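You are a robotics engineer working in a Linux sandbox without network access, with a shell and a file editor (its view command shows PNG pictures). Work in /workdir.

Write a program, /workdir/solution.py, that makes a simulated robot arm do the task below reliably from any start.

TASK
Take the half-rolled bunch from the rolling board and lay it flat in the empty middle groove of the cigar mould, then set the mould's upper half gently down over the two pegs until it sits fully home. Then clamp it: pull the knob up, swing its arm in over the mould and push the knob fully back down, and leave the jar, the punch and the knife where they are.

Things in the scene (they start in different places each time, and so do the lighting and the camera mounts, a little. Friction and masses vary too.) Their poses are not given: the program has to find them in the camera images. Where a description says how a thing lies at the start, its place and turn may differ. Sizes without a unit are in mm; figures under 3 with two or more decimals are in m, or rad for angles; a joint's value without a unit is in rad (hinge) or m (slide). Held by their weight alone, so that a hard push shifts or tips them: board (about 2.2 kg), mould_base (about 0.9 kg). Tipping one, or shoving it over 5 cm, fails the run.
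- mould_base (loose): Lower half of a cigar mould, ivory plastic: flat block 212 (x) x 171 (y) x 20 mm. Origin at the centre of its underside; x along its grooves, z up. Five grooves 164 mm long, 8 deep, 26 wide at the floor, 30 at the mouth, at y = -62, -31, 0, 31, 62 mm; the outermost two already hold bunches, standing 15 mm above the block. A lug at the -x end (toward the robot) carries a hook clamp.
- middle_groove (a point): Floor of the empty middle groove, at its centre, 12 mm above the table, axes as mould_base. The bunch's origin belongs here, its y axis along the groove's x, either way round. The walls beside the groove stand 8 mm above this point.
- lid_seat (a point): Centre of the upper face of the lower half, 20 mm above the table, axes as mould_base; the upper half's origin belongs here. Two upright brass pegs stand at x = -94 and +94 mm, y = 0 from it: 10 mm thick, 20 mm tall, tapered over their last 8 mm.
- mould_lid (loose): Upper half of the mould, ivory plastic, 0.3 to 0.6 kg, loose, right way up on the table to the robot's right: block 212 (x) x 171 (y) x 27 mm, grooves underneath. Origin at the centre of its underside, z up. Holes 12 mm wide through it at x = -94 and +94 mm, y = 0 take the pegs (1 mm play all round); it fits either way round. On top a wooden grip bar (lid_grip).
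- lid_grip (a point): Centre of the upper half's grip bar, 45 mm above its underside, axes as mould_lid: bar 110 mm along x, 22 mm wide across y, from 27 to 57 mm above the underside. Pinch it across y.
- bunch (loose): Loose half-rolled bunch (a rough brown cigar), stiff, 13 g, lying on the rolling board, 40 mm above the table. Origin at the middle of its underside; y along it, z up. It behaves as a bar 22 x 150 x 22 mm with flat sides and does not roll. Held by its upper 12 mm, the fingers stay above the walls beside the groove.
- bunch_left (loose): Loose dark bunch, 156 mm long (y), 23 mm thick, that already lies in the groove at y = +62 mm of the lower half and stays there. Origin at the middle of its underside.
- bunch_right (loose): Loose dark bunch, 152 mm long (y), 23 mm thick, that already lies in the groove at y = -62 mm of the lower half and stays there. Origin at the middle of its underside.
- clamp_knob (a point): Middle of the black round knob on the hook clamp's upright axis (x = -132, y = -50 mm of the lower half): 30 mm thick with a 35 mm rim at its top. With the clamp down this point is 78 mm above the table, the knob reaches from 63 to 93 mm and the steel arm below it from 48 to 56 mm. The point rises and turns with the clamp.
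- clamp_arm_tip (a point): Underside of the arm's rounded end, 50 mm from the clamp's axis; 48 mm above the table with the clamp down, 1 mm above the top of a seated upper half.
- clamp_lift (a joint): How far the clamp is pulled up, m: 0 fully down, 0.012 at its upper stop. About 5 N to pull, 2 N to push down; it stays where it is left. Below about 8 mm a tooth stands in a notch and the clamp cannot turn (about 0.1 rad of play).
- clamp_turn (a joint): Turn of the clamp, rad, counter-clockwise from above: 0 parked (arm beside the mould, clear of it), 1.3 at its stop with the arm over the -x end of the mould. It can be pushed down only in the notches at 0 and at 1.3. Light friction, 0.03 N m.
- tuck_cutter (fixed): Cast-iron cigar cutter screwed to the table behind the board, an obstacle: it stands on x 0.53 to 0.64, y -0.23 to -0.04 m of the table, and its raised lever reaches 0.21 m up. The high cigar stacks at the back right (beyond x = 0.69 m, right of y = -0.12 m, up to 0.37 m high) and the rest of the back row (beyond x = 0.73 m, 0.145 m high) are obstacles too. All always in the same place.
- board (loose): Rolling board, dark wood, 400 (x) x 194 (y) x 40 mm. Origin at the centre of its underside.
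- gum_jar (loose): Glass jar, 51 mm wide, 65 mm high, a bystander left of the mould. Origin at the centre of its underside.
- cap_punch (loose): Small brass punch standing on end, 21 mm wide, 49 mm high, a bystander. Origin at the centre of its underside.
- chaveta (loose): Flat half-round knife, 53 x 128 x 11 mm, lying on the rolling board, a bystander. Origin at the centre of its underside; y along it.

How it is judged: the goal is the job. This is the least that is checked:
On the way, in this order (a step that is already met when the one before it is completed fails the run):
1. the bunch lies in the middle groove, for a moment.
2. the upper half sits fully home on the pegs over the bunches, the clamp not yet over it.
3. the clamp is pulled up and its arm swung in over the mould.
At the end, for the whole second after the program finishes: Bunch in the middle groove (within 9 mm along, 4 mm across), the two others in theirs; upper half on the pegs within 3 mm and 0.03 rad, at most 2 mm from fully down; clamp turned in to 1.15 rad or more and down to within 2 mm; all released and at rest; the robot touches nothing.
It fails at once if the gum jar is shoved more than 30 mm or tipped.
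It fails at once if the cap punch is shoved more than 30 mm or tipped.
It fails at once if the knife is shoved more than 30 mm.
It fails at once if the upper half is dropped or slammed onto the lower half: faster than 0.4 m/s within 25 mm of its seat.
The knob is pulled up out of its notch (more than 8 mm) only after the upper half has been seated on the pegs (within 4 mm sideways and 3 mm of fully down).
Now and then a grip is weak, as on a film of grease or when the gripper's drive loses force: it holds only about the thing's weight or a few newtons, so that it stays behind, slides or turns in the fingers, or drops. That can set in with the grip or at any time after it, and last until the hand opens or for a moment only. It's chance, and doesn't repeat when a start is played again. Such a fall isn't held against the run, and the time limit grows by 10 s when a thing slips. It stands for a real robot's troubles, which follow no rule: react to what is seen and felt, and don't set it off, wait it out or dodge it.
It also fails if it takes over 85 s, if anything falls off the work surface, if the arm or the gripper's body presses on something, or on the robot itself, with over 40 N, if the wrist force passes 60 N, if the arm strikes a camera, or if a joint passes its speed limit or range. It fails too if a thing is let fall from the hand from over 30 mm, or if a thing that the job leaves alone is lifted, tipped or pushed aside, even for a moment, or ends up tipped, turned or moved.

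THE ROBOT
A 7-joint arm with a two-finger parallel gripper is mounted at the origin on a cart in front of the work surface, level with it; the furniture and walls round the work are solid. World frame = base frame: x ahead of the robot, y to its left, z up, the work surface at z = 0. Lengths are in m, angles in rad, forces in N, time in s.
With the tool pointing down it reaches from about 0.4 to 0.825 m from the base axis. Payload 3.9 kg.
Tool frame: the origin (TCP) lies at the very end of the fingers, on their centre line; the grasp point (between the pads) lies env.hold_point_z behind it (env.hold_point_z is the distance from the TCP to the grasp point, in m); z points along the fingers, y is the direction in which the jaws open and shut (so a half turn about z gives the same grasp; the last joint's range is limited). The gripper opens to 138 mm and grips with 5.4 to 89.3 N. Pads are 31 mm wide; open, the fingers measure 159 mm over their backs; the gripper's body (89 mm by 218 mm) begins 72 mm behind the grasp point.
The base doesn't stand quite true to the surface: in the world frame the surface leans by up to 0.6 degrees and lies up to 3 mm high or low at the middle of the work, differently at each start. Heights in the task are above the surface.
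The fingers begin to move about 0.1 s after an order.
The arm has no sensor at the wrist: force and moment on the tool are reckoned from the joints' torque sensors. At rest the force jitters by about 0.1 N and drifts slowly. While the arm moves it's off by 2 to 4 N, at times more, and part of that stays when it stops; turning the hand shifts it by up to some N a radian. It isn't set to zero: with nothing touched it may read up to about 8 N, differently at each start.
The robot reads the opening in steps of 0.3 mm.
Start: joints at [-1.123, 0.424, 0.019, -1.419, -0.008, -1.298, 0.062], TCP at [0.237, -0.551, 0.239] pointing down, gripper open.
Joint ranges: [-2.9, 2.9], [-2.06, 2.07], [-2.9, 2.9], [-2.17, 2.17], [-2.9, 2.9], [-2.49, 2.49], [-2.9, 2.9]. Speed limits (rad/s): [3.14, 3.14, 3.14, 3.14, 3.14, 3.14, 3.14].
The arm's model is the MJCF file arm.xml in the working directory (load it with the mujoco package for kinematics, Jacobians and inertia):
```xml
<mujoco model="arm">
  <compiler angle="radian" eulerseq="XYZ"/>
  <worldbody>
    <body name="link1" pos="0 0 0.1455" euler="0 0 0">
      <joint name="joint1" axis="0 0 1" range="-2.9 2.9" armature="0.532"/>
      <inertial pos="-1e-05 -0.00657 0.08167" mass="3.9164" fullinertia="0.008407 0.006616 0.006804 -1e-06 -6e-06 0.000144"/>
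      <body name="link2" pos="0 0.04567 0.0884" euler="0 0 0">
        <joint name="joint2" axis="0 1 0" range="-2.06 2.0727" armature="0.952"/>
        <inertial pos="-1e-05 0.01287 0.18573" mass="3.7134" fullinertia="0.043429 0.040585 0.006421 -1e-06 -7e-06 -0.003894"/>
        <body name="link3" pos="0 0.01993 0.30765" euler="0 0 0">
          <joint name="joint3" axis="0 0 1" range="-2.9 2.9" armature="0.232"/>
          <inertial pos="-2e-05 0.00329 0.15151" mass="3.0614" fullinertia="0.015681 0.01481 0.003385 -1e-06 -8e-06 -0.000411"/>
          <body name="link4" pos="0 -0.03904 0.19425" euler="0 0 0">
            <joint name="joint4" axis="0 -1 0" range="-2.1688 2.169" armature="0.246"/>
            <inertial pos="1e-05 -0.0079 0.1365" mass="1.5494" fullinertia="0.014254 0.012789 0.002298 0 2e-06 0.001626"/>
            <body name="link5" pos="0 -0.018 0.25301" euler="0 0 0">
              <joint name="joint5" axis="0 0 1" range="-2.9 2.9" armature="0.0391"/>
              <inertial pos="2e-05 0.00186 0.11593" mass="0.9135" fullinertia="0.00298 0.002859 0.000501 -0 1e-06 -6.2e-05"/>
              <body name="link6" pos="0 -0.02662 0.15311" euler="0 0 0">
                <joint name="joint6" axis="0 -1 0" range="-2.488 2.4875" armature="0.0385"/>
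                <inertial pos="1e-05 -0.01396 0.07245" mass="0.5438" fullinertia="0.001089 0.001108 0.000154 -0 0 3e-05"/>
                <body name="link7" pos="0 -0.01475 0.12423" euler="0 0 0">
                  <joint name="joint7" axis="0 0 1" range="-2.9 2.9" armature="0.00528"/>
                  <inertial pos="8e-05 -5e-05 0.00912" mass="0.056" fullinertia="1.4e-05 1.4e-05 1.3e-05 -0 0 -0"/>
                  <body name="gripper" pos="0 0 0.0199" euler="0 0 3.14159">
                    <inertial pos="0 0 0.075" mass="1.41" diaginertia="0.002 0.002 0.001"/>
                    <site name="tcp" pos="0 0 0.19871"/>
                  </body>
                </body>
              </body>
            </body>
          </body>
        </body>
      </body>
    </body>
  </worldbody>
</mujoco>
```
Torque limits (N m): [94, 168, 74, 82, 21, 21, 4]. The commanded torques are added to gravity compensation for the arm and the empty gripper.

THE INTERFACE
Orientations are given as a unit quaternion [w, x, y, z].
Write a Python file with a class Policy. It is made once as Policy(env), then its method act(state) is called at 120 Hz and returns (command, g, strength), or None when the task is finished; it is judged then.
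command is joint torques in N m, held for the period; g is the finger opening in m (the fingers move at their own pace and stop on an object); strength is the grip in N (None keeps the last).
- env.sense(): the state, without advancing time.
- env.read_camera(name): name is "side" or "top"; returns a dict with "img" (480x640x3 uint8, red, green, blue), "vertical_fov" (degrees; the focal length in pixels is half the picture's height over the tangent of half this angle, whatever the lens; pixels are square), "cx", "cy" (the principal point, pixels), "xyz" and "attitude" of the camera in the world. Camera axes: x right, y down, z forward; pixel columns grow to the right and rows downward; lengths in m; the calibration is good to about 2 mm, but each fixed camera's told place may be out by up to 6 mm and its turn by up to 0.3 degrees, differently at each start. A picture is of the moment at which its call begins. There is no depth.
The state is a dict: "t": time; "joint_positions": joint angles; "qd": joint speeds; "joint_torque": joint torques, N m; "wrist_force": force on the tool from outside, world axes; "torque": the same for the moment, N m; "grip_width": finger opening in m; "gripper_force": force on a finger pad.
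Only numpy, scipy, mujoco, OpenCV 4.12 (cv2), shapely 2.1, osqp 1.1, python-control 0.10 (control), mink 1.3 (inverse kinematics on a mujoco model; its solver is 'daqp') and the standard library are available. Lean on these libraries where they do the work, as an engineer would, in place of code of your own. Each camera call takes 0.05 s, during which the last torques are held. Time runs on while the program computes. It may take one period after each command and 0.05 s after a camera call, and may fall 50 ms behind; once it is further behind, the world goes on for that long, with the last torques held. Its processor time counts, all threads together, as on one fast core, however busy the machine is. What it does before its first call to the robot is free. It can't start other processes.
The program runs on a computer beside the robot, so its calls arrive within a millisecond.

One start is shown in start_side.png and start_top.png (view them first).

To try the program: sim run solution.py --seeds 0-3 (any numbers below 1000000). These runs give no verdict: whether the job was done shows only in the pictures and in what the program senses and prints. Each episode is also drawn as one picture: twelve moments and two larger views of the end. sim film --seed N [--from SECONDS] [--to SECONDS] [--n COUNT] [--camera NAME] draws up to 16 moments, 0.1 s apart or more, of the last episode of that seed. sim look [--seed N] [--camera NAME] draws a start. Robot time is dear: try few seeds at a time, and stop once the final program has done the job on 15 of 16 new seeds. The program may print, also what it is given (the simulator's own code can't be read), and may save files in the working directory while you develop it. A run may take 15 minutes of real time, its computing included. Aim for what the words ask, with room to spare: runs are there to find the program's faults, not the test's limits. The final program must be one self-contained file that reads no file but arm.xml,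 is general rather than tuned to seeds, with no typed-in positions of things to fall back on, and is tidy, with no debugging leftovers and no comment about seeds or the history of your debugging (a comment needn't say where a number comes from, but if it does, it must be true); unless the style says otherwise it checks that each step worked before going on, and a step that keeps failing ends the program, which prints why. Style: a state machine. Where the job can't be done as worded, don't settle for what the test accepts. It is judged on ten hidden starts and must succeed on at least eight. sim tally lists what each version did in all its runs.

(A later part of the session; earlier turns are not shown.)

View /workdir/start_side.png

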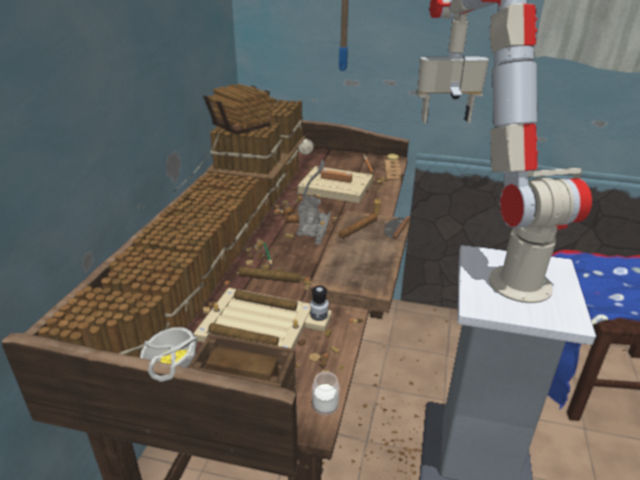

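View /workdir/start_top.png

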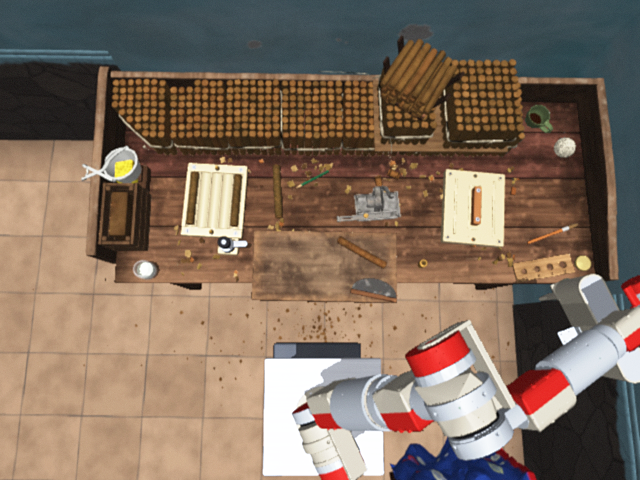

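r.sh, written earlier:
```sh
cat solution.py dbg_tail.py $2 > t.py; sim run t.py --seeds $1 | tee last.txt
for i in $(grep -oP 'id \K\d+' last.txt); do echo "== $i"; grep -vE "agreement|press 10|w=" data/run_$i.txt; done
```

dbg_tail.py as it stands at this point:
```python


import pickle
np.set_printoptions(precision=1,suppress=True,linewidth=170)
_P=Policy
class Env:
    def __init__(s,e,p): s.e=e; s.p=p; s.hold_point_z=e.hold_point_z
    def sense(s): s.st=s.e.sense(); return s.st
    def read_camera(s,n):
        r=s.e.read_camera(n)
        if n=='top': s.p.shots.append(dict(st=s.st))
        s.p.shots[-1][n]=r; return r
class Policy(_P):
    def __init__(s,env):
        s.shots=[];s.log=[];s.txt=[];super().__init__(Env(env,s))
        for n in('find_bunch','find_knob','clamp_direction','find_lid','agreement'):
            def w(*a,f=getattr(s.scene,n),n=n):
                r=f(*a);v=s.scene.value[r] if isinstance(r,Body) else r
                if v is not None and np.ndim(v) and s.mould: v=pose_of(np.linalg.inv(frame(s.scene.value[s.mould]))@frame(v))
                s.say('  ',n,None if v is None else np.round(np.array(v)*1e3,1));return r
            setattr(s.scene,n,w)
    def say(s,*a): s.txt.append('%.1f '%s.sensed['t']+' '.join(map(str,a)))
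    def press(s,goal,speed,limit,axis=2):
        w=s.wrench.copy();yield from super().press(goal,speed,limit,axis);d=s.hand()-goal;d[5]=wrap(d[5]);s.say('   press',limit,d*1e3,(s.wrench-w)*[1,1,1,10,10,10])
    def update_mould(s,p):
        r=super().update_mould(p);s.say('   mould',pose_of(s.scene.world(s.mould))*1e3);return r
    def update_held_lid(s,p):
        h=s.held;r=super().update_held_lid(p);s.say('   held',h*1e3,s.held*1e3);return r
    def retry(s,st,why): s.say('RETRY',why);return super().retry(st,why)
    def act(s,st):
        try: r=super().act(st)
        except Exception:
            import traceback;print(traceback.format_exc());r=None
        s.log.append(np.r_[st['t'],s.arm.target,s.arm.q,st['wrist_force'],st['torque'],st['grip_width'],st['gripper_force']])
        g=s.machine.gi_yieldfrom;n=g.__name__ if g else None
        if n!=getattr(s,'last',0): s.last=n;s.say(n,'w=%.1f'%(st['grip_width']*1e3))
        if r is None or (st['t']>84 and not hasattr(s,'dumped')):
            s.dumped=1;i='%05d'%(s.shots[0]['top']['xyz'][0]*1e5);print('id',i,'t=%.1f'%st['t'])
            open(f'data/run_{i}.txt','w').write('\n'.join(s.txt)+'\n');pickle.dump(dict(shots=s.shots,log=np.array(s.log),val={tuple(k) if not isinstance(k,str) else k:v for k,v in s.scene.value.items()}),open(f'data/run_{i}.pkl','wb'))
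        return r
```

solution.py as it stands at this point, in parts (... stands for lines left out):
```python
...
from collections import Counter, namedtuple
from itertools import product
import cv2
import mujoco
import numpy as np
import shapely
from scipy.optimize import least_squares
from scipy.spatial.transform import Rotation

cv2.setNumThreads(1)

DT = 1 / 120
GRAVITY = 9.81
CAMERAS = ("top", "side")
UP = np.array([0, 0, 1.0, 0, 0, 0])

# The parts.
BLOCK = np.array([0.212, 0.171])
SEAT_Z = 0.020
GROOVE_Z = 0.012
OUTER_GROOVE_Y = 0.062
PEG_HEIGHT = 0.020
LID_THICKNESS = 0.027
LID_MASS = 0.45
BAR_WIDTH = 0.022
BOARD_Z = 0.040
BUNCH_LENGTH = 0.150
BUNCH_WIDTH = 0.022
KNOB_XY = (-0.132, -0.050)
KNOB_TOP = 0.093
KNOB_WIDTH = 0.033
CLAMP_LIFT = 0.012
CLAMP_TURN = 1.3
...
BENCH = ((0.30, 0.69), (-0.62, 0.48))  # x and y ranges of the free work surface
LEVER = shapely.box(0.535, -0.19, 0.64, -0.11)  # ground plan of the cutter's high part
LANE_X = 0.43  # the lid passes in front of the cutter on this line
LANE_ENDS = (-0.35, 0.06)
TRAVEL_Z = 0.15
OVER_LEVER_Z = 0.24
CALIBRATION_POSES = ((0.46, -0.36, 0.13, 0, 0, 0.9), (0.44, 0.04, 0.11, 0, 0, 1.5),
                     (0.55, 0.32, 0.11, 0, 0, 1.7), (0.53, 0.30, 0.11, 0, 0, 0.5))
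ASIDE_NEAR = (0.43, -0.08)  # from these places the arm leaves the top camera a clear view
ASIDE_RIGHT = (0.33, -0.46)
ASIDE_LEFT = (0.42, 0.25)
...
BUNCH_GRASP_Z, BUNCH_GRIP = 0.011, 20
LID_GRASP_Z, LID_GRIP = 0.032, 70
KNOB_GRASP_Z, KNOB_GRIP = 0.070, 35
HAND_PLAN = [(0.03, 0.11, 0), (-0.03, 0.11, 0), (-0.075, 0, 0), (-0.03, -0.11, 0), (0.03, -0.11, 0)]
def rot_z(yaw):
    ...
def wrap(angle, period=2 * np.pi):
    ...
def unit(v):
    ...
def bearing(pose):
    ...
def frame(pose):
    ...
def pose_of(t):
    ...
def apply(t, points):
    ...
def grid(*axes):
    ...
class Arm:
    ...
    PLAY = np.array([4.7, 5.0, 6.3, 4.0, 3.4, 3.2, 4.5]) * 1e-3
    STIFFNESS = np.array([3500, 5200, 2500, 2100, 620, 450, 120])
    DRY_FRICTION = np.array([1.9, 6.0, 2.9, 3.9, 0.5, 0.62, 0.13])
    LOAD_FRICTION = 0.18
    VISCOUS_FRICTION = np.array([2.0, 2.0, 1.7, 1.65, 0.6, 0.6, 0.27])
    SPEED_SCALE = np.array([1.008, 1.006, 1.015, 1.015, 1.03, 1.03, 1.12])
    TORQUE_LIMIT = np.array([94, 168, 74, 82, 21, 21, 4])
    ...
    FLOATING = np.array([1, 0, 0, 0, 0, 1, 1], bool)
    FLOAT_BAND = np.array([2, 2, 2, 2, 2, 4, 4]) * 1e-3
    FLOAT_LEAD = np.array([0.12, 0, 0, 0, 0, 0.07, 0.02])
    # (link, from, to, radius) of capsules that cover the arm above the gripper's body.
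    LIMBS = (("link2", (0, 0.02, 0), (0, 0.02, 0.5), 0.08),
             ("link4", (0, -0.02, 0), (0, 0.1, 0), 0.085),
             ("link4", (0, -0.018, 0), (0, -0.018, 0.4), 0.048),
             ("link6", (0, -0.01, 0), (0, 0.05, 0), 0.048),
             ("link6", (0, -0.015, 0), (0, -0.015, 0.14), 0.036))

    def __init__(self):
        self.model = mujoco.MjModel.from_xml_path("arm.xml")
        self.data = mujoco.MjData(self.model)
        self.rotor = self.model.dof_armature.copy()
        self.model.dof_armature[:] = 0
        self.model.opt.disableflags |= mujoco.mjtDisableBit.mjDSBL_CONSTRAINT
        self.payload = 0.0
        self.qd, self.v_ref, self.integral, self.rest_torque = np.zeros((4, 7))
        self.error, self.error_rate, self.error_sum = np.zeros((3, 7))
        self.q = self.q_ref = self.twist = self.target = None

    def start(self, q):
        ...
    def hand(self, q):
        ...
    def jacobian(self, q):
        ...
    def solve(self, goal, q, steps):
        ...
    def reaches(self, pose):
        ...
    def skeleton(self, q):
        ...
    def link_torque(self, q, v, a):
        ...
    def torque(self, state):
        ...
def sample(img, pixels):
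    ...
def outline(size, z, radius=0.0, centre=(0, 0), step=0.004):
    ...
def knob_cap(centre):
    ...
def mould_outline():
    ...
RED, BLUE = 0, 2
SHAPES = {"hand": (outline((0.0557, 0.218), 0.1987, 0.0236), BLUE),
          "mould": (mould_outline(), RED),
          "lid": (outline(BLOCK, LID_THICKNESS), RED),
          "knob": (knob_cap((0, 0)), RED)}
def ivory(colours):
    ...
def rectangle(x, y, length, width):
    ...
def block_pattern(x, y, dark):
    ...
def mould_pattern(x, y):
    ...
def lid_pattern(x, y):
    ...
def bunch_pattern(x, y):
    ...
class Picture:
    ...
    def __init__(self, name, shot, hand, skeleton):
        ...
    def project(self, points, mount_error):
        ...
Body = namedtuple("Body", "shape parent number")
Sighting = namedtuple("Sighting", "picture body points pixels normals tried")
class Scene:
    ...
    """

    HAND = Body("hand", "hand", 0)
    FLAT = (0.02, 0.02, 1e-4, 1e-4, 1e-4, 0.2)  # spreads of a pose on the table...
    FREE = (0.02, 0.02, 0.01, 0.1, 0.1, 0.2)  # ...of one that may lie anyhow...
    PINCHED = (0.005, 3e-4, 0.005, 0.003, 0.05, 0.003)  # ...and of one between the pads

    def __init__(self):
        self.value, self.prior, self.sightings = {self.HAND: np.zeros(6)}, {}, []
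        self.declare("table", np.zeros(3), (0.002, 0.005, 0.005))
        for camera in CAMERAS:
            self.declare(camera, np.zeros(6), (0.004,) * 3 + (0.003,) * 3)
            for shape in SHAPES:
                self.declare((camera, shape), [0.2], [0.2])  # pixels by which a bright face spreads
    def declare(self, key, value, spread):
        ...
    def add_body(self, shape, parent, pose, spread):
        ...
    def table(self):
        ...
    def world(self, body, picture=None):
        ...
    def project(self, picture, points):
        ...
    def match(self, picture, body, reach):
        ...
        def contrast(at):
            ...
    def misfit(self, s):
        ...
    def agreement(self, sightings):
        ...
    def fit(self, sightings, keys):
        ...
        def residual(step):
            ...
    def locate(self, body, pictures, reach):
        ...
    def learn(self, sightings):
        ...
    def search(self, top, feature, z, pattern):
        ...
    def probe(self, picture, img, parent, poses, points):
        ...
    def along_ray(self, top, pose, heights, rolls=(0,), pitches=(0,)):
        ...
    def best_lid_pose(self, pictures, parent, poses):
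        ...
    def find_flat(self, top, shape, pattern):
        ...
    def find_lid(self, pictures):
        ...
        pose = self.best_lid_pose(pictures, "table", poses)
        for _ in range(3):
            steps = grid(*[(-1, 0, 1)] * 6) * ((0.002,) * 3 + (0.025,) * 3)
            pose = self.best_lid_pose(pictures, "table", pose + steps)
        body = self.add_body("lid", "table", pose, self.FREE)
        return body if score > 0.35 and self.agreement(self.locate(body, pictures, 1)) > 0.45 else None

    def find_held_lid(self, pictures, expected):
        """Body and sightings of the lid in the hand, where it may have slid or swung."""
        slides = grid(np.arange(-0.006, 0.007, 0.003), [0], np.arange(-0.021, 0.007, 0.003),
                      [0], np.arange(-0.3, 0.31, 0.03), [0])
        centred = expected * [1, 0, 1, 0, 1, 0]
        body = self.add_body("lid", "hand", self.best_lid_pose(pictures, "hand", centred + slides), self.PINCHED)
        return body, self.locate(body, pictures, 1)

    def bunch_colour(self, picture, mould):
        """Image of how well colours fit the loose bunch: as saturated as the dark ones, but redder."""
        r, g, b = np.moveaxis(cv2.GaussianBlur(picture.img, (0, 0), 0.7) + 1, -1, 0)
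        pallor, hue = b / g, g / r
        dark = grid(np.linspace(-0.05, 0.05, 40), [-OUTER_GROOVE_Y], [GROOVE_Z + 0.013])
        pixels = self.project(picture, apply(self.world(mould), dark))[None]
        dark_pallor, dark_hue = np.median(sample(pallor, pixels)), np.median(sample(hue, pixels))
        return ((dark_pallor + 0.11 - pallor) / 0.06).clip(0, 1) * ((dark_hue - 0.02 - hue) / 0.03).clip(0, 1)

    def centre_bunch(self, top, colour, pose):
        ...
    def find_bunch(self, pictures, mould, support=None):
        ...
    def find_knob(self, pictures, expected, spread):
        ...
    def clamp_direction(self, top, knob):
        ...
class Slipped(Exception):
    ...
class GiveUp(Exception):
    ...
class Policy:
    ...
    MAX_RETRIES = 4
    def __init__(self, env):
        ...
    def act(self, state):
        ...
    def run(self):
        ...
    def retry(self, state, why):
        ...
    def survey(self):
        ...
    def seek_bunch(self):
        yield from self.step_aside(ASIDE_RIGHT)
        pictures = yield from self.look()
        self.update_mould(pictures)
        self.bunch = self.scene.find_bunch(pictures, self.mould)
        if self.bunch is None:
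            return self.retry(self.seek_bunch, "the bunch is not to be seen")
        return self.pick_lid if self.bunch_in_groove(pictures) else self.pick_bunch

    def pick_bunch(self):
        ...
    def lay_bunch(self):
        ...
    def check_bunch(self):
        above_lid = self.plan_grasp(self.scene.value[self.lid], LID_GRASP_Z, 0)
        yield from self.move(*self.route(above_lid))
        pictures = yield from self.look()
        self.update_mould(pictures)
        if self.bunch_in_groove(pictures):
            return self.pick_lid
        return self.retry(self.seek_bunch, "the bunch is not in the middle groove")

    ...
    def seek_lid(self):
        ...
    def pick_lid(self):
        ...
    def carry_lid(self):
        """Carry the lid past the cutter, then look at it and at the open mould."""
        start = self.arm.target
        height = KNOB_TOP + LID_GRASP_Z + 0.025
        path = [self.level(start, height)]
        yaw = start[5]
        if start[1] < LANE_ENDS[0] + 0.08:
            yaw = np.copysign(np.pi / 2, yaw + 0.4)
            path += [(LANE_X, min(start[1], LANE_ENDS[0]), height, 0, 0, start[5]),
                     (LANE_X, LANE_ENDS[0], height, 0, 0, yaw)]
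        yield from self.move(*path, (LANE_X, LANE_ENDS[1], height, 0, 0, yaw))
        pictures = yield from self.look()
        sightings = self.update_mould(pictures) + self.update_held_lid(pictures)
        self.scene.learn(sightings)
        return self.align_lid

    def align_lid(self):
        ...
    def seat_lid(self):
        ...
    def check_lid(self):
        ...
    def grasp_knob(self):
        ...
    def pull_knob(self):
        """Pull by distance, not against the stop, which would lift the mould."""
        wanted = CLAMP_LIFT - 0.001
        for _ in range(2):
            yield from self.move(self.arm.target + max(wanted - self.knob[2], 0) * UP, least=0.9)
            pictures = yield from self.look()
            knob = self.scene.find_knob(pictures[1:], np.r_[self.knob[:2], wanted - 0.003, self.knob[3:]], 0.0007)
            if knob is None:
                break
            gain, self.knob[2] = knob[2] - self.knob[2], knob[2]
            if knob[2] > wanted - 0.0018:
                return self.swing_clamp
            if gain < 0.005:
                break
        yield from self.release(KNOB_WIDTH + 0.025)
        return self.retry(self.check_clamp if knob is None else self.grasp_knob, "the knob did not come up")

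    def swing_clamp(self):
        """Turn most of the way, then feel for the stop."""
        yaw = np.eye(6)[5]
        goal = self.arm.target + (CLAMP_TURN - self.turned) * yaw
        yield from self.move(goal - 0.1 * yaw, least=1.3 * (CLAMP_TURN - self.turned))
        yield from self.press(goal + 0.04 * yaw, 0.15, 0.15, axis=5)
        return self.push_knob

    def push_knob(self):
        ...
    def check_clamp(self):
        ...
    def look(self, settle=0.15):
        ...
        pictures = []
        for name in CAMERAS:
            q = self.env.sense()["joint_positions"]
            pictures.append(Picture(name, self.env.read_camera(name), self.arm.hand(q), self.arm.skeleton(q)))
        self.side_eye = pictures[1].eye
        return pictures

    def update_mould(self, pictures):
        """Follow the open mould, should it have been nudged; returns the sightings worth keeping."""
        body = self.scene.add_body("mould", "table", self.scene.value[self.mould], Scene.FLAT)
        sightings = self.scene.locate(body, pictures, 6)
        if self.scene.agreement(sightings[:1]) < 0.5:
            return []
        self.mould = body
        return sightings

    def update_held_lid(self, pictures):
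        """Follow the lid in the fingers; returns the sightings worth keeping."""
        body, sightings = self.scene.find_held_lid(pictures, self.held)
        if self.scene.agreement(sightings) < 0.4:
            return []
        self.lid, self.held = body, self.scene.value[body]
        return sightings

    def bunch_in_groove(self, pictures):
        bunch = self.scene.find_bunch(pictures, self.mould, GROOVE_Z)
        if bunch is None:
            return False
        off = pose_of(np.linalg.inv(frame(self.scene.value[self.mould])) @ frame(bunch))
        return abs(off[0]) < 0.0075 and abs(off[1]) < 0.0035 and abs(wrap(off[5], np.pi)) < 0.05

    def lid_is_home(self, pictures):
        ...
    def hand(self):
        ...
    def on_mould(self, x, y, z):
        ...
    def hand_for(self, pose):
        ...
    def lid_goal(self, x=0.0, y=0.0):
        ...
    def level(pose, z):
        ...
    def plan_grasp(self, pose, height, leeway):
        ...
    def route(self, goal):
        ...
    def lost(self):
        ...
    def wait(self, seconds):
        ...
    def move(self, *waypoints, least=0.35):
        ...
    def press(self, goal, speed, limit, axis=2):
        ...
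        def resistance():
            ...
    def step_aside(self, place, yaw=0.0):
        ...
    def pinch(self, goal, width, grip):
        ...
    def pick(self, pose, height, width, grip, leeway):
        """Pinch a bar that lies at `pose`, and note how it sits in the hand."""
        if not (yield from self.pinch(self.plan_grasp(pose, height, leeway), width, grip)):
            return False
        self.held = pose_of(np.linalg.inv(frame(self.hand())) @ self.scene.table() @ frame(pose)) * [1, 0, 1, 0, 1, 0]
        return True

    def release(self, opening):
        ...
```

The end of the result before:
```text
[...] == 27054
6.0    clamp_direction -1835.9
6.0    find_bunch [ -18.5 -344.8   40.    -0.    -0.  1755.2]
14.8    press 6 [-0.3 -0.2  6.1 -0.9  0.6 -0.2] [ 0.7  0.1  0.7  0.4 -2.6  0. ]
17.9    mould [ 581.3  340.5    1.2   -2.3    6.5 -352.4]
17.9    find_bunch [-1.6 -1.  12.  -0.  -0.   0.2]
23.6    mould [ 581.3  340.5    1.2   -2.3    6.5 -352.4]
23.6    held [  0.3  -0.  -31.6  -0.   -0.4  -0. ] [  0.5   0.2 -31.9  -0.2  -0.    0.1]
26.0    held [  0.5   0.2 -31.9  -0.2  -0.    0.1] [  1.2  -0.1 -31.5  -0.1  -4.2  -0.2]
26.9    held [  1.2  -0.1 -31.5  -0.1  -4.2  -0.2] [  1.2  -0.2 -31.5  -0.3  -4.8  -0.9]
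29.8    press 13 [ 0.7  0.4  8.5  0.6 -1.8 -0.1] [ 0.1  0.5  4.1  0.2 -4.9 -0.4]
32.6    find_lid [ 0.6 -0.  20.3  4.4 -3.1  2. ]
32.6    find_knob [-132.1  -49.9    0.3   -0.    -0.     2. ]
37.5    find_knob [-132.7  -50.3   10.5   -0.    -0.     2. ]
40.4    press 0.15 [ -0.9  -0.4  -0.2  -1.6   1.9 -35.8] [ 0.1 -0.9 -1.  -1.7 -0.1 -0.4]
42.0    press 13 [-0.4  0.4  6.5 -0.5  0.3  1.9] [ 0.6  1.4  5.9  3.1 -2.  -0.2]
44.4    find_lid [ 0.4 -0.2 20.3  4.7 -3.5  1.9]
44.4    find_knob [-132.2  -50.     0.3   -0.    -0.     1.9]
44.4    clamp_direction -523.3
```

```bash
cd /workdir; cat >> off.py <<'E'
def load(i):
    D=pickle.load(open(f'data/run_{i}.pkl','rb'));sc=Scene()
    for k,v in D['val'].items(): sc.value[Body(*k) if not isinstance(k,str) and len(k)==3 else k]=v
    return sc,[pics(s) for s in D['shots']],D
E
cat > o6.py <<'E'
exec(open('off.py').read())
import sys
out=[]
for i in sys.argv[1:]:
    sc,P,D=load(i);S=[]
    for k in(6,7,8):
        b=sc.add_body('lid','hand',[0,0,-.032,0,0,0],[.002,3e-4,.001,.003,.005,.003]);s=sc.locate(b,P[k],0);S+=s;print(sc.value[b]*1e3,sc.agreement(s),[x.tried for x in s])
    draw(sc,S,cols=6);out.append(cv2.imread('a.png'))
cv2.imwrite('a.png',cv2.resize(np.vstack(out),None,fx=.68,fy=.68,interpolation=cv2.INTER_AREA))
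E
python o6.py 24414 27166 27054; grep agree data/run_24414.txt
```

View /workdir/a.png

```text
[ -0.3726   0.4217 -32.5377   0.438   -5.2373   1.3033] 0.7540322580645161 [68, 180]
[ -0.7744  -0.4818 -32.7515   1.8417  -2.9436   0.886 ] 0.9345794392523364 [66, 148]
[ -0.7013  -0.3652 -32.8378   1.7674  -4.6647   0.424 ] 0.927536231884058 [67, 140]
[  0.878    0.0984 -32.8096  -0.1391   1.9892   1.3084] 0.8046875 [76, 180]
[  0.561    0.0927 -33.0085   1.1642   2.85     0.5454] 0.8253968253968254 [35, 154]
[  0.6811  -0.0389 -32.8675   0.7108   3.6001   0.0096] 0.643979057591623 [37, 154]
[  0.4258   0.0474 -31.9193  -0.0613   0.2448   0.1879] 0.8433734939759037 [69, 180]
[  1.1137  -0.131  -31.5991  -0.0759  -3.2141  -0.2693] 0.8457943925233645 [70, 144]
[  1.3353  -0.1137 -31.6091   0.3172  -3.3019  -1.4309] 0.8292682926829268 [67, 138]
0.0    agreement 744.6
0.0    agreement 994.4
6.0    agreement 898.2
18.4    agreement 978.3
24.2    agreement 972.8
24.2    agreement 750.0
26.6    agreement 934.6
27.5    agreement 927.9
33.2    agreement 866.7
33.2    agreement 1000.0
38.1    agreement 1000.0
44.8    agreement 855.6
44.8    agreement 1000.0
```

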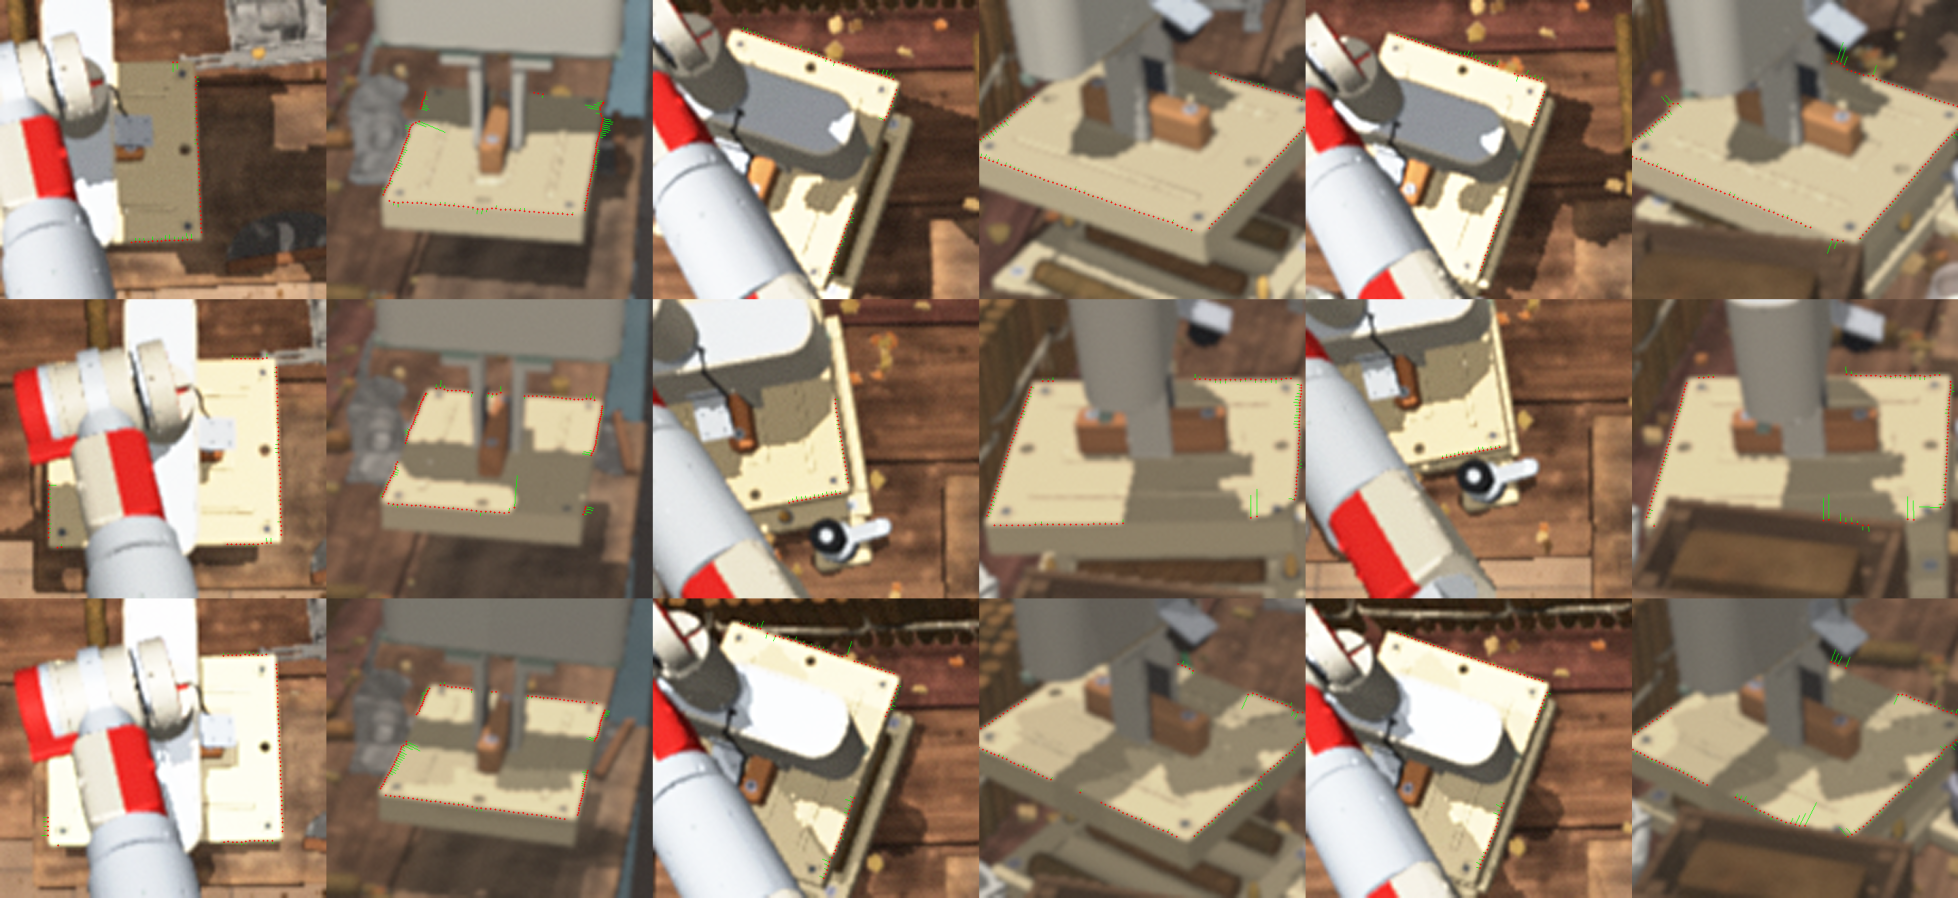

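```bash
cd /workdir; python - <<'E'
s=open('solution.py').read()
a=s.index('    def find_held_lid');b=s.index('    def bunch_colour')
s=s[:a]+'''    def find_held_lid(self, pictures, expected):
        """Pose of the lid in the hand: near the expected one, unless it has clearly slid or swung."""
        expected = expected * PAD_PLANE
        slides = grid(np.arange(-0.006, 0.007, 0.003), [0], np.arange(-0.021, 0.007, 0.003),
                      [0], np.arange(-0.3, 0.31, 0.03), [0])
        firm = self.add_body("lid", "hand", expected, self.FIRM)
        slid = self.add_body("lid", "hand", self.best_lid_pose(pictures, "hand", expected + slides), self.SLID)
        firm_fit, slid_fit = (self.agreement(self.locate(body, pictures, 1)) for body in (firm, slid))
        if max(firm_fit, slid_fit) < 0.4:
            return expected
        return self.value[slid if slid_fit > firm_fit + 0.05 else firm]

'''+s[b:]
a=s.index('    FLAT =');b=s.index('    def __init__(self):\n        self.value')
s=s[:a]+'''
    # Spreads of a pose about its first guess.
    FLAT = (0.02, 0.02, 1e-4, 1e-4, 1e-4, 0.2)  # flat on the table
    FREE = (0.02, 0.02, 0.01, 0.1, 0.1, 0.2)  # lying anyhow
    FIRM = (0.002, 3e-4, 0.0015, 0.003, 0.008, 0.003)  # between the pads, as it was grasped
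    SLID = (0.005, 3e-4, 0.005, 0.003, 0.05, 0.003)  # between the pads, after a slide

'''+s[b:]
s=s.replace("UP = np.array([0, 0, 1.0, 0, 0, 0])\n","UP = np.array([0, 0, 1.0, 0, 0, 0])\nYAW = np.array([0, 0, 0, 0, 0, 1.0])\nPAD_PLANE = np.array([1, 0, 1, 0, 1, 0])  # the parts of a pose in the hand that shut jaws leave free\n")
s=s.replace("@ frame(pose)) * [1, 0, 1, 0, 1, 0]","@ frame(pose)) * PAD_PLANE")
s=s.replace("        yaw = np.eye(6)[5]\n","").replace("self.turned) * yaw","self.turned) * YAW").replace("0.1 * yaw","0.1 * YAW").replace("0.04 * yaw","0.04 * YAW")
a=s.index('    def update_mould');b=s.index('    def bunch_in_groove')
s=s[:a]+'''    def update_mould(self, pictures):
        """Follow the open mould, should it have been nudged."""
        body = self.scene.add_body("mould", "table", self.scene.value[self.mould], Scene.FLAT)
        if self.scene.agreement(self.scene.locate(body, pictures, 8)[:1]) > 0.5:
            self.mould = body

    def update_held_lid(self, pictures):
        self.held = self.scene.find_held_lid(pictures, self.held)

'''+s[b:]
s=s.replace('''        sightings = self.update_mould(pictures) + self.update_held_lid(pictures)
        self.scene.learn(sightings)
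''','''        self.update_mould(pictures)
        self.update_held_lid(pictures)
''')
open('solution.py','w').write(s)
E
cat > inj.py <<'E'

_Q=Policy
PLAN={'2372':[('lay_bunch',1.45,'drop'),('pull_knob',0,'weak')],
      '2546':[('lay_bunch',1.6,'drop'),('carry_lid',2.6,'drop')],
      '2552':[('align_lid',2.0,'drop'),('swing_clamp',.6,'loose')]}
class Policy(_Q):
    def act(s,st):
        r=super().act(st)
        if r is None or not s.shots: return r
        if not hasattr(s,'plan'): s.plan=list(PLAN.get(('%05d'%(s.shots[0]['top']['xyz'][0]*1e5))[:4],[]));s.f=None;s.cur=None
        if s.cur!=s.last: s.cur=s.last;s.t0=st['t']
        if s.plan and s.plan[0][0]==s.cur and st['t']-s.t0>=s.plan[0][1]:
            s.f=(s.plan.pop(0)[2],st['t'],st['grip_width']);s.say('INJECT',s.f,s.arm.target*1e3)
        if s.f:
            k,t,w=s.f
            if r[1]>0 or (k!='weak' and st['t']-t>.35): s.f=None
            elif k=='weak': return r[0],0,5.4
            else: return r[0],w+.004,r[2]
        return r
E
bash r.sh 5-7 inj.py
```

```text
seed 5: stopped at 85.00 s: out of time (85.0 s, 1.35 s of it while the program computed)
  peaks (forces smoothed over 0.04 s; joint_speed as a share of its limit): {'wrist_N': 12.54, 'joint_speed': 0.8}
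  printed:
    31.1 s: the lid is not fully home; going to pick_lid.
    46.9 s: the lid is not fully home; going to pick_lid.
    63.0 s: the lid is not fully home; going to pick_lid.
    78.7 s: the lid is not fully home; going to pick_lid.
    id 23719 t=84.0
seed 6: ran (50.43 s, 1.23 s of it while the program computed)
  peaks (forces smoothed over 0.04 s; joint_speed as a share of its limit): {'wrist_N': 12.49, 'joint_speed': 0.71}
  printed:
    11.9 s: the grip was lost in lay_bunch; going to seek_bunch.
    21.6 s: the grip was lost in align_lid; going to seek_lid.
    Done: the bunch is in, the lid is home and the clamp is closed.
    id 25467 t=49.1
seed 7: ran (83.62 s, 1.76 s of it while the program computed)
  peaks (forces smoothed over 0.04 s; joint_speed as a share of its limit): {'wrist_N': 20.6, 'joint_speed': 0.76}
  printed:
    26.0 s: the grip was lost in align_lid; going to seek_lid.
    47.8 s: the knob did not come up; going to check_clamp.
    49.6 s: the clamp is not closed; going to grasp_knob.
    54.9 s: the knob did not come up; going to check_clamp.
    56.7 s: the clamp is not closed; going to grasp_knob.
    67.8 s: the clamp is not closed; going to grasp_knob.
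    73.0 s: the knob did not come up; going to check_clamp.
    74.8 s: the clamp is not closed; going to grasp_knob.
    80.1 s: the knob did not come up; going to check_clamp.
    Stopped: the clamp is not closed, and grasp_knob has been tried too often.
    id 25525 t=82.3
seed 5 drawn, picture: /workdir/pics/film_18_5.png
seed 6 drawn, picture: /workdir/pics/film_18_6.png
seed 7 drawn, picture: /workdir/pics/film_18_7.png
3 run
== 23719
6.0    clamp_direction -1404.3
6.0    find_bunch [ -99.3 -294.7   40.    -0.    -0.  1180.5]
14.1    press 6 [-0.5 -0.   6.3 -0.4  0.8  0.7] [ 0.1 -0.6  1.3 -2.2 -1.1  1.1]
17.1    mould [529.7 354.3   1.6   7.1   1.   79.9]
17.1    find_bunch [-2.9 -0.1 12.  -0.  -0.   6.3]
22.9    mould [529.7 354.3   1.6   7.1   1.   80.1]
22.9    held [ -0.5   0.  -31.9   0.    1.   -0. ] [ -0.8  -0.1 -32.1   2.4  -2.7  -0.3]
24.9    held [ -0.8  -0.1 -32.1   2.4  -2.7  -0.3] [ -0.6  -0.1 -33.3   0.7  -0.2   0.2]
25.7    held [ -0.6  -0.1 -33.3   0.7  -0.2   0.2] [ -0.8   0.3 -32.9   0.8  -3.   -1.8]
28.6    press 13 [ 0.4  0.3  8.1  0.4 -1.4  0. ] [ 0.3  0.2  4.6  3.1 -4.  -1.2]
31.1    find_lid [ -1.5   0.5  30.6 141.5  -3.4  17.7]
31.1    find_knob [-132.1  -50.1    0.2   -0.    -0.    17.7]
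31.1 RETRY the lid is not fully home
37.0    mould [529.8 352.1   1.6   7.1   1.   81.7]
37.0    held [ -1.3  -0.  -31.8  -0.    4.1   0. ] [ -0.4  -0.4 -29.7   0.1   4.3   0.4]
38.5    held [ -0.4  -0.4 -29.7   0.1   4.3   0.4] [  2.1   0.3 -49.3  -2.   10.4  -0.9]
39.2    held [  2.1   0.3 -49.3  -2.   10.4  -0.9] [  3.    0.2 -48.4  -2.   -0.3  -1.2]
41.0    press 13 [ 0.6 -0.9 23.8 -0.1 -0.6 -2.9] [ 1.4  0.7  5.5  6.3 -4.4 -1.9]
41.6    held [  3.    0.2 -48.4  -2.   -0.3  -1.2] [  2.4   0.1 -47.8  -0.8  -7.8   0.6]
44.4    press 13 [-0.   0.5  9.7  1.4 -0.9 -0.7] [ 0.9 -0.7  6.3  3.3 -4.7  1. ]
46.9    find_lid [ -2.3  -1.8  28.6 114.   -3.1  10.8]
46.9    find_knob [-133.1  -52.     0.1   -0.    -0.    10.8]
46.9 RETRY the lid is not fully home
52.7    mould [529.1 348.4   1.6   7.1   1.   79.8]
52.7    held [ -1.1  -0.  -31.9  -0.    3.2   0. ] [ -0.4  -0.4 -30.6  -0.6   4.8   0.2]
54.2    held [ -0.4  -0.4 -30.6  -0.6   4.8   0.2] [  1.9   0.3 -46.4  -2.3   2.6  -0.1]
54.9    held [  1.9   0.3 -46.4  -2.3   2.6  -0.1] [  2.4   0.3 -46.2  -2.8   1.4  -0.4]
57.2    press 13 [ 0.3  0.5 16.6  1.4 -1.9 -2.6] [ 2.   2.   5.5  8.5 -6.  -2.4]
57.7    held [  2.4   0.3 -46.2  -2.8   1.4  -0.4] [  1.9   0.1 -43.5  -1.1 -12.6   0.2]
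60.5    press 13 [-0.1  0.4  6.6  0.8 -0.9 -3.8] [-0.6 -0.1  3.7  2.9 -1.6  2.2]
63.0    find_lid [ -1.8   0.2  28.3 110.2  -4.5  11.5]
63.0    find_knob [-132.5  -50.3    0.3   -0.    -0.    11.5]
63.0 RETRY the lid is not fully home
68.8    mould [528.8 346.7   1.6   7.1   1.   79.5]
68.8    held [ -1.3  -0.  -31.9  -0.    3.8   0. ] [ -0.4  -0.4 -30.8  -0.9   7.1   0.1]
70.3    held [ -0.4  -0.4 -30.8  -0.9   7.1   0.1] [  1.6   0.2 -45.7  -2.8   5.1   0.2]
71.1    held [  1.6   0.2 -45.7  -2.8   5.1   0.2] [  2.4   0.3 -45.4  -3.3   2.5   0.6]
72.9    press 13 [-0.  -0.1 22.8  0.1 -0.5 -5.8] [ 0.9  0.7  5.2  6.5 -2.1 -1.6]
73.4    held [  2.4   0.3 -45.4  -3.3   2.5   0.6] [  1.8   0.1 -43.5  -1.3 -10.4   0.6]
76.1    press 13 [ 0.1 -0.5  7.7 -0.1 -0.1 -3.3] [ 0.6 -0.3  4.   2.7 -5.4 -2. ]
78.7    find_lid [-0.8 -1.8 25.  -8.3 -3.8 -1.4]
78.7    find_knob [-134.   -51.8   -0.2   -0.     0.    -1.4]
78.7 RETRY the lid is not fully home
== 25467
6.0    clamp_direction -1661.3
6.0    find_bunch [-117.6 -206.3   40.    -0.    -0.   -64.3]
11.3 INJECT ('drop', 11.275, 0.021585999999999998) [ 549.7  336.2   80.1    0.5    2.6 -175.2]
11.9 RETRY the grip was lost in lay_bunch
14.5    mould [ 549.4  336.2    1.4    0.8    4.6 -175.1]
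14.5    find_bunch [ 1.6 -1.1 12.  -0.  -0.   0.6]
14.5    find_bunch [ 1.5 -1.1 12.  -0.  -0.   0.6]
20.6 INJECT ('drop', 20.6, 0.021837) [ 430.    50.7  150.     0.     0.  1570.8]
21.0    mould [ 549.4  336.2    1.4    0.8    4.7 -175. ]
21.0    held [  0.2  -0.  -31.3  -0.    0.1  -0. ] [  9.8  -0.2 -40.2   2.7 -86.   -5.4]
21.6 RETRY the grip was lost in align_lid
23.5    find_lid [  -57.7  -285.8    40.2     0.4    -3.9 -1411.8]
23.5    find_knob [ -129.1  -159.2    -0.4    -0.     -0.  -1411.8]
28.5    mould [ 549.4  336.2    1.4    0.9    4.7 -175.1]
28.5    held [ -0.1  -0.  -31.5  -0.   -0.3  -0. ] [ -0.1   0.2 -31.6   0.5  -0.8  -0.6]
30.6    held [ -0.1   0.2 -31.6   0.5  -0.8  -0.6] [  0.5   0.2 -31.4   3.1  -5.3  -1.2]
31.5    held [  0.5   0.2 -31.4   3.1  -5.3  -1.2] [  0.4   0.2 -31.3   2.   -4.6  -1.8]
34.4    press 13 [-0.2 -0.3  8.5 -1.   0.4  1.4] [ 3.1  0.6  4.2 -0.5 -5.2  2.4]
37.1    find_lid [-0.1 -0.7 20.1  0.9 -0.4  4.2]
37.1    find_knob [-131.9  -50.     0.3   -0.    -0.     4.2]
41.9    find_knob [-132.4  -50.2   10.5   -0.    -0.     4.2]
44.8    press 0.15 [ -0.5  -0.5  -0.2  -1.3   1.3 -32.5] [ 0.5 -0.1  1.3  1.6 -2.6 -0.2]
46.3    press 13 [-0.1  0.1  6.5  0.1  0.7  0.3] [-0.1  1.6  3.9  3.9 -0.6  1.1]
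48.7    find_lid [-0.3 -0.6 20.1  1.1 -0.4  7. ]
48.7    find_knob [-132.1  -50.3    0.3   -0.    -0.     7. ]
48.7    clamp_direction -328.8
== 25525
6.1    clamp_direction -1755.9
6.1    find_bunch [ -27.1 -361.7   40.    -0.    -0.  -612.7]
14.4    press 6 [-0.2 -0.1  6.1 -0.5  0.3  0.5] [ 0.7 -1.2  0.4 -1.6  0.2 -0.7]
17.5    mould [ 577.7  283.     3.9    7.    -6.3 -263.7]
17.5    find_bunch [-1.4  0.1 12.  -0.  -0.   3.3]
23.1    mould [ 577.7  283.1    3.9    7.    -6.3 -263.6]
23.1    held [ -0.2   0.  -31.9   0.    0.5   0. ] [ -1.3  -0.3 -32.3   0.2   2.6   1.2]
25.1 INJECT ('drop', 25.0667, 0.021837) [ 583.5  281.4  154.2    6.1   -8.8 -264.8]
25.2    held [ -1.3  -0.3 -32.3   0.2   2.6   1.2] [   5.1    0.2  -57.3   -1.  -153.     1.4]
26.0 RETRY the grip was lost in align_lid
28.5    find_lid [  -2.9    6.7   38.9 -232.5   -1.6   -2.6]
28.5    find_knob [-128.9  -49.3    0.4   -0.    -0.    -2.6]
34.8    mould [ 580.6  283.     3.9    7.    -6.3 -265.1]
34.8    held [  1.    0.  -31.6   0.   -2.   -0. ] [  1.3   0.2 -31.9   0.3  -1.9  -0.5]
36.2    held [  1.3   0.2 -31.9   0.3  -1.9  -0.5] [  1.2   0.1 -31.9   2.7  -2.    0.8]
37.0    held [  1.2   0.1 -31.9   2.7  -2.    0.8] [  1.2   0.2 -31.6   0.9  -0.5  -0.3]
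39.9    press 13 [-0.5 -0.5  8.3 -1.6  1.3  3.6] [ 1.5 -0.6  3.3 -2.7 -3.3 -0.6]
42.6    find_lid [-0.4 -0.6 20.4 -1.5 -2.5  4.6]
42.6    find_knob [-131.6  -50.1    0.4   -0.    -0.     4.6]
47.3    find_knob None
47.8 RETRY the knob did not come up
49.6    find_lid [-0.6 -0.8 20.4 -1.6 -2.3  6.8]
49.6    find_knob [-131.9  -50.5   10.5   -0.    -0.     6.8]
49.6    clamp_direction -1758.3
49.6 RETRY the clamp is not closed
54.4    find_knob None
54.9 RETRY the knob did not come up
56.7    find_lid [-0.6 -0.8 20.4 -1.6 -2.1  6.7]
56.7    find_knob [-131.7  -50.5   10.1   -0.    -0.     6.7]
56.7    clamp_direction -1758.8
56.7 RETRY the clamp is not closed
61.4    find_knob [-131.9  -50.6   25.    -0.    -0.     6.7]
62.0 INJECT ('loose', 62.0167, 0.033382999999999996) [ 439.7  268.2   83.7    7.    -6.3 1983. ]
64.3    press 0.15 [-0.3 -0.1  0.2 -0.5  0.7  3. ] [ 0.1 -0.7 -0.8 -0.5 -0.6  0.4]
65.5    press 13 [ 0.   0.1 13.8  0.   0.1  1.2] [0.1 0.3 5.2 1.6 0.1 0.4]
67.8    find_lid [-0.2 -0.6 20.4 -1.4 -2.2  5.5]
67.8    find_knob [-131.5  -50.3    7.1   -0.    -0.     5.5]
67.8    clamp_direction -877.3
67.8 RETRY the clamp is not closed
72.5    find_knob None
73.0 RETRY the knob did not come up
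74.8    find_lid [-0.7 -0.9 20.4 -1.4 -2.7  8. ]
74.8    find_knob [-131.7  -50.9   10.4   -0.    -0.     8. ]
74.8    clamp_direction -883.8
74.8 RETRY the clamp is not closed
79.5    find_knob None
80.1 RETRY the knob did not come up
81.9    find_lid [-0.7 -0.9 20.4 -1.2 -2.6  7.6]
81.9    find_knob [-131.8  -50.9   10.2   -0.    -0.     7.6]
81.9    clamp_direction -881.2
81.9 RETRY the clamp is not closed
```

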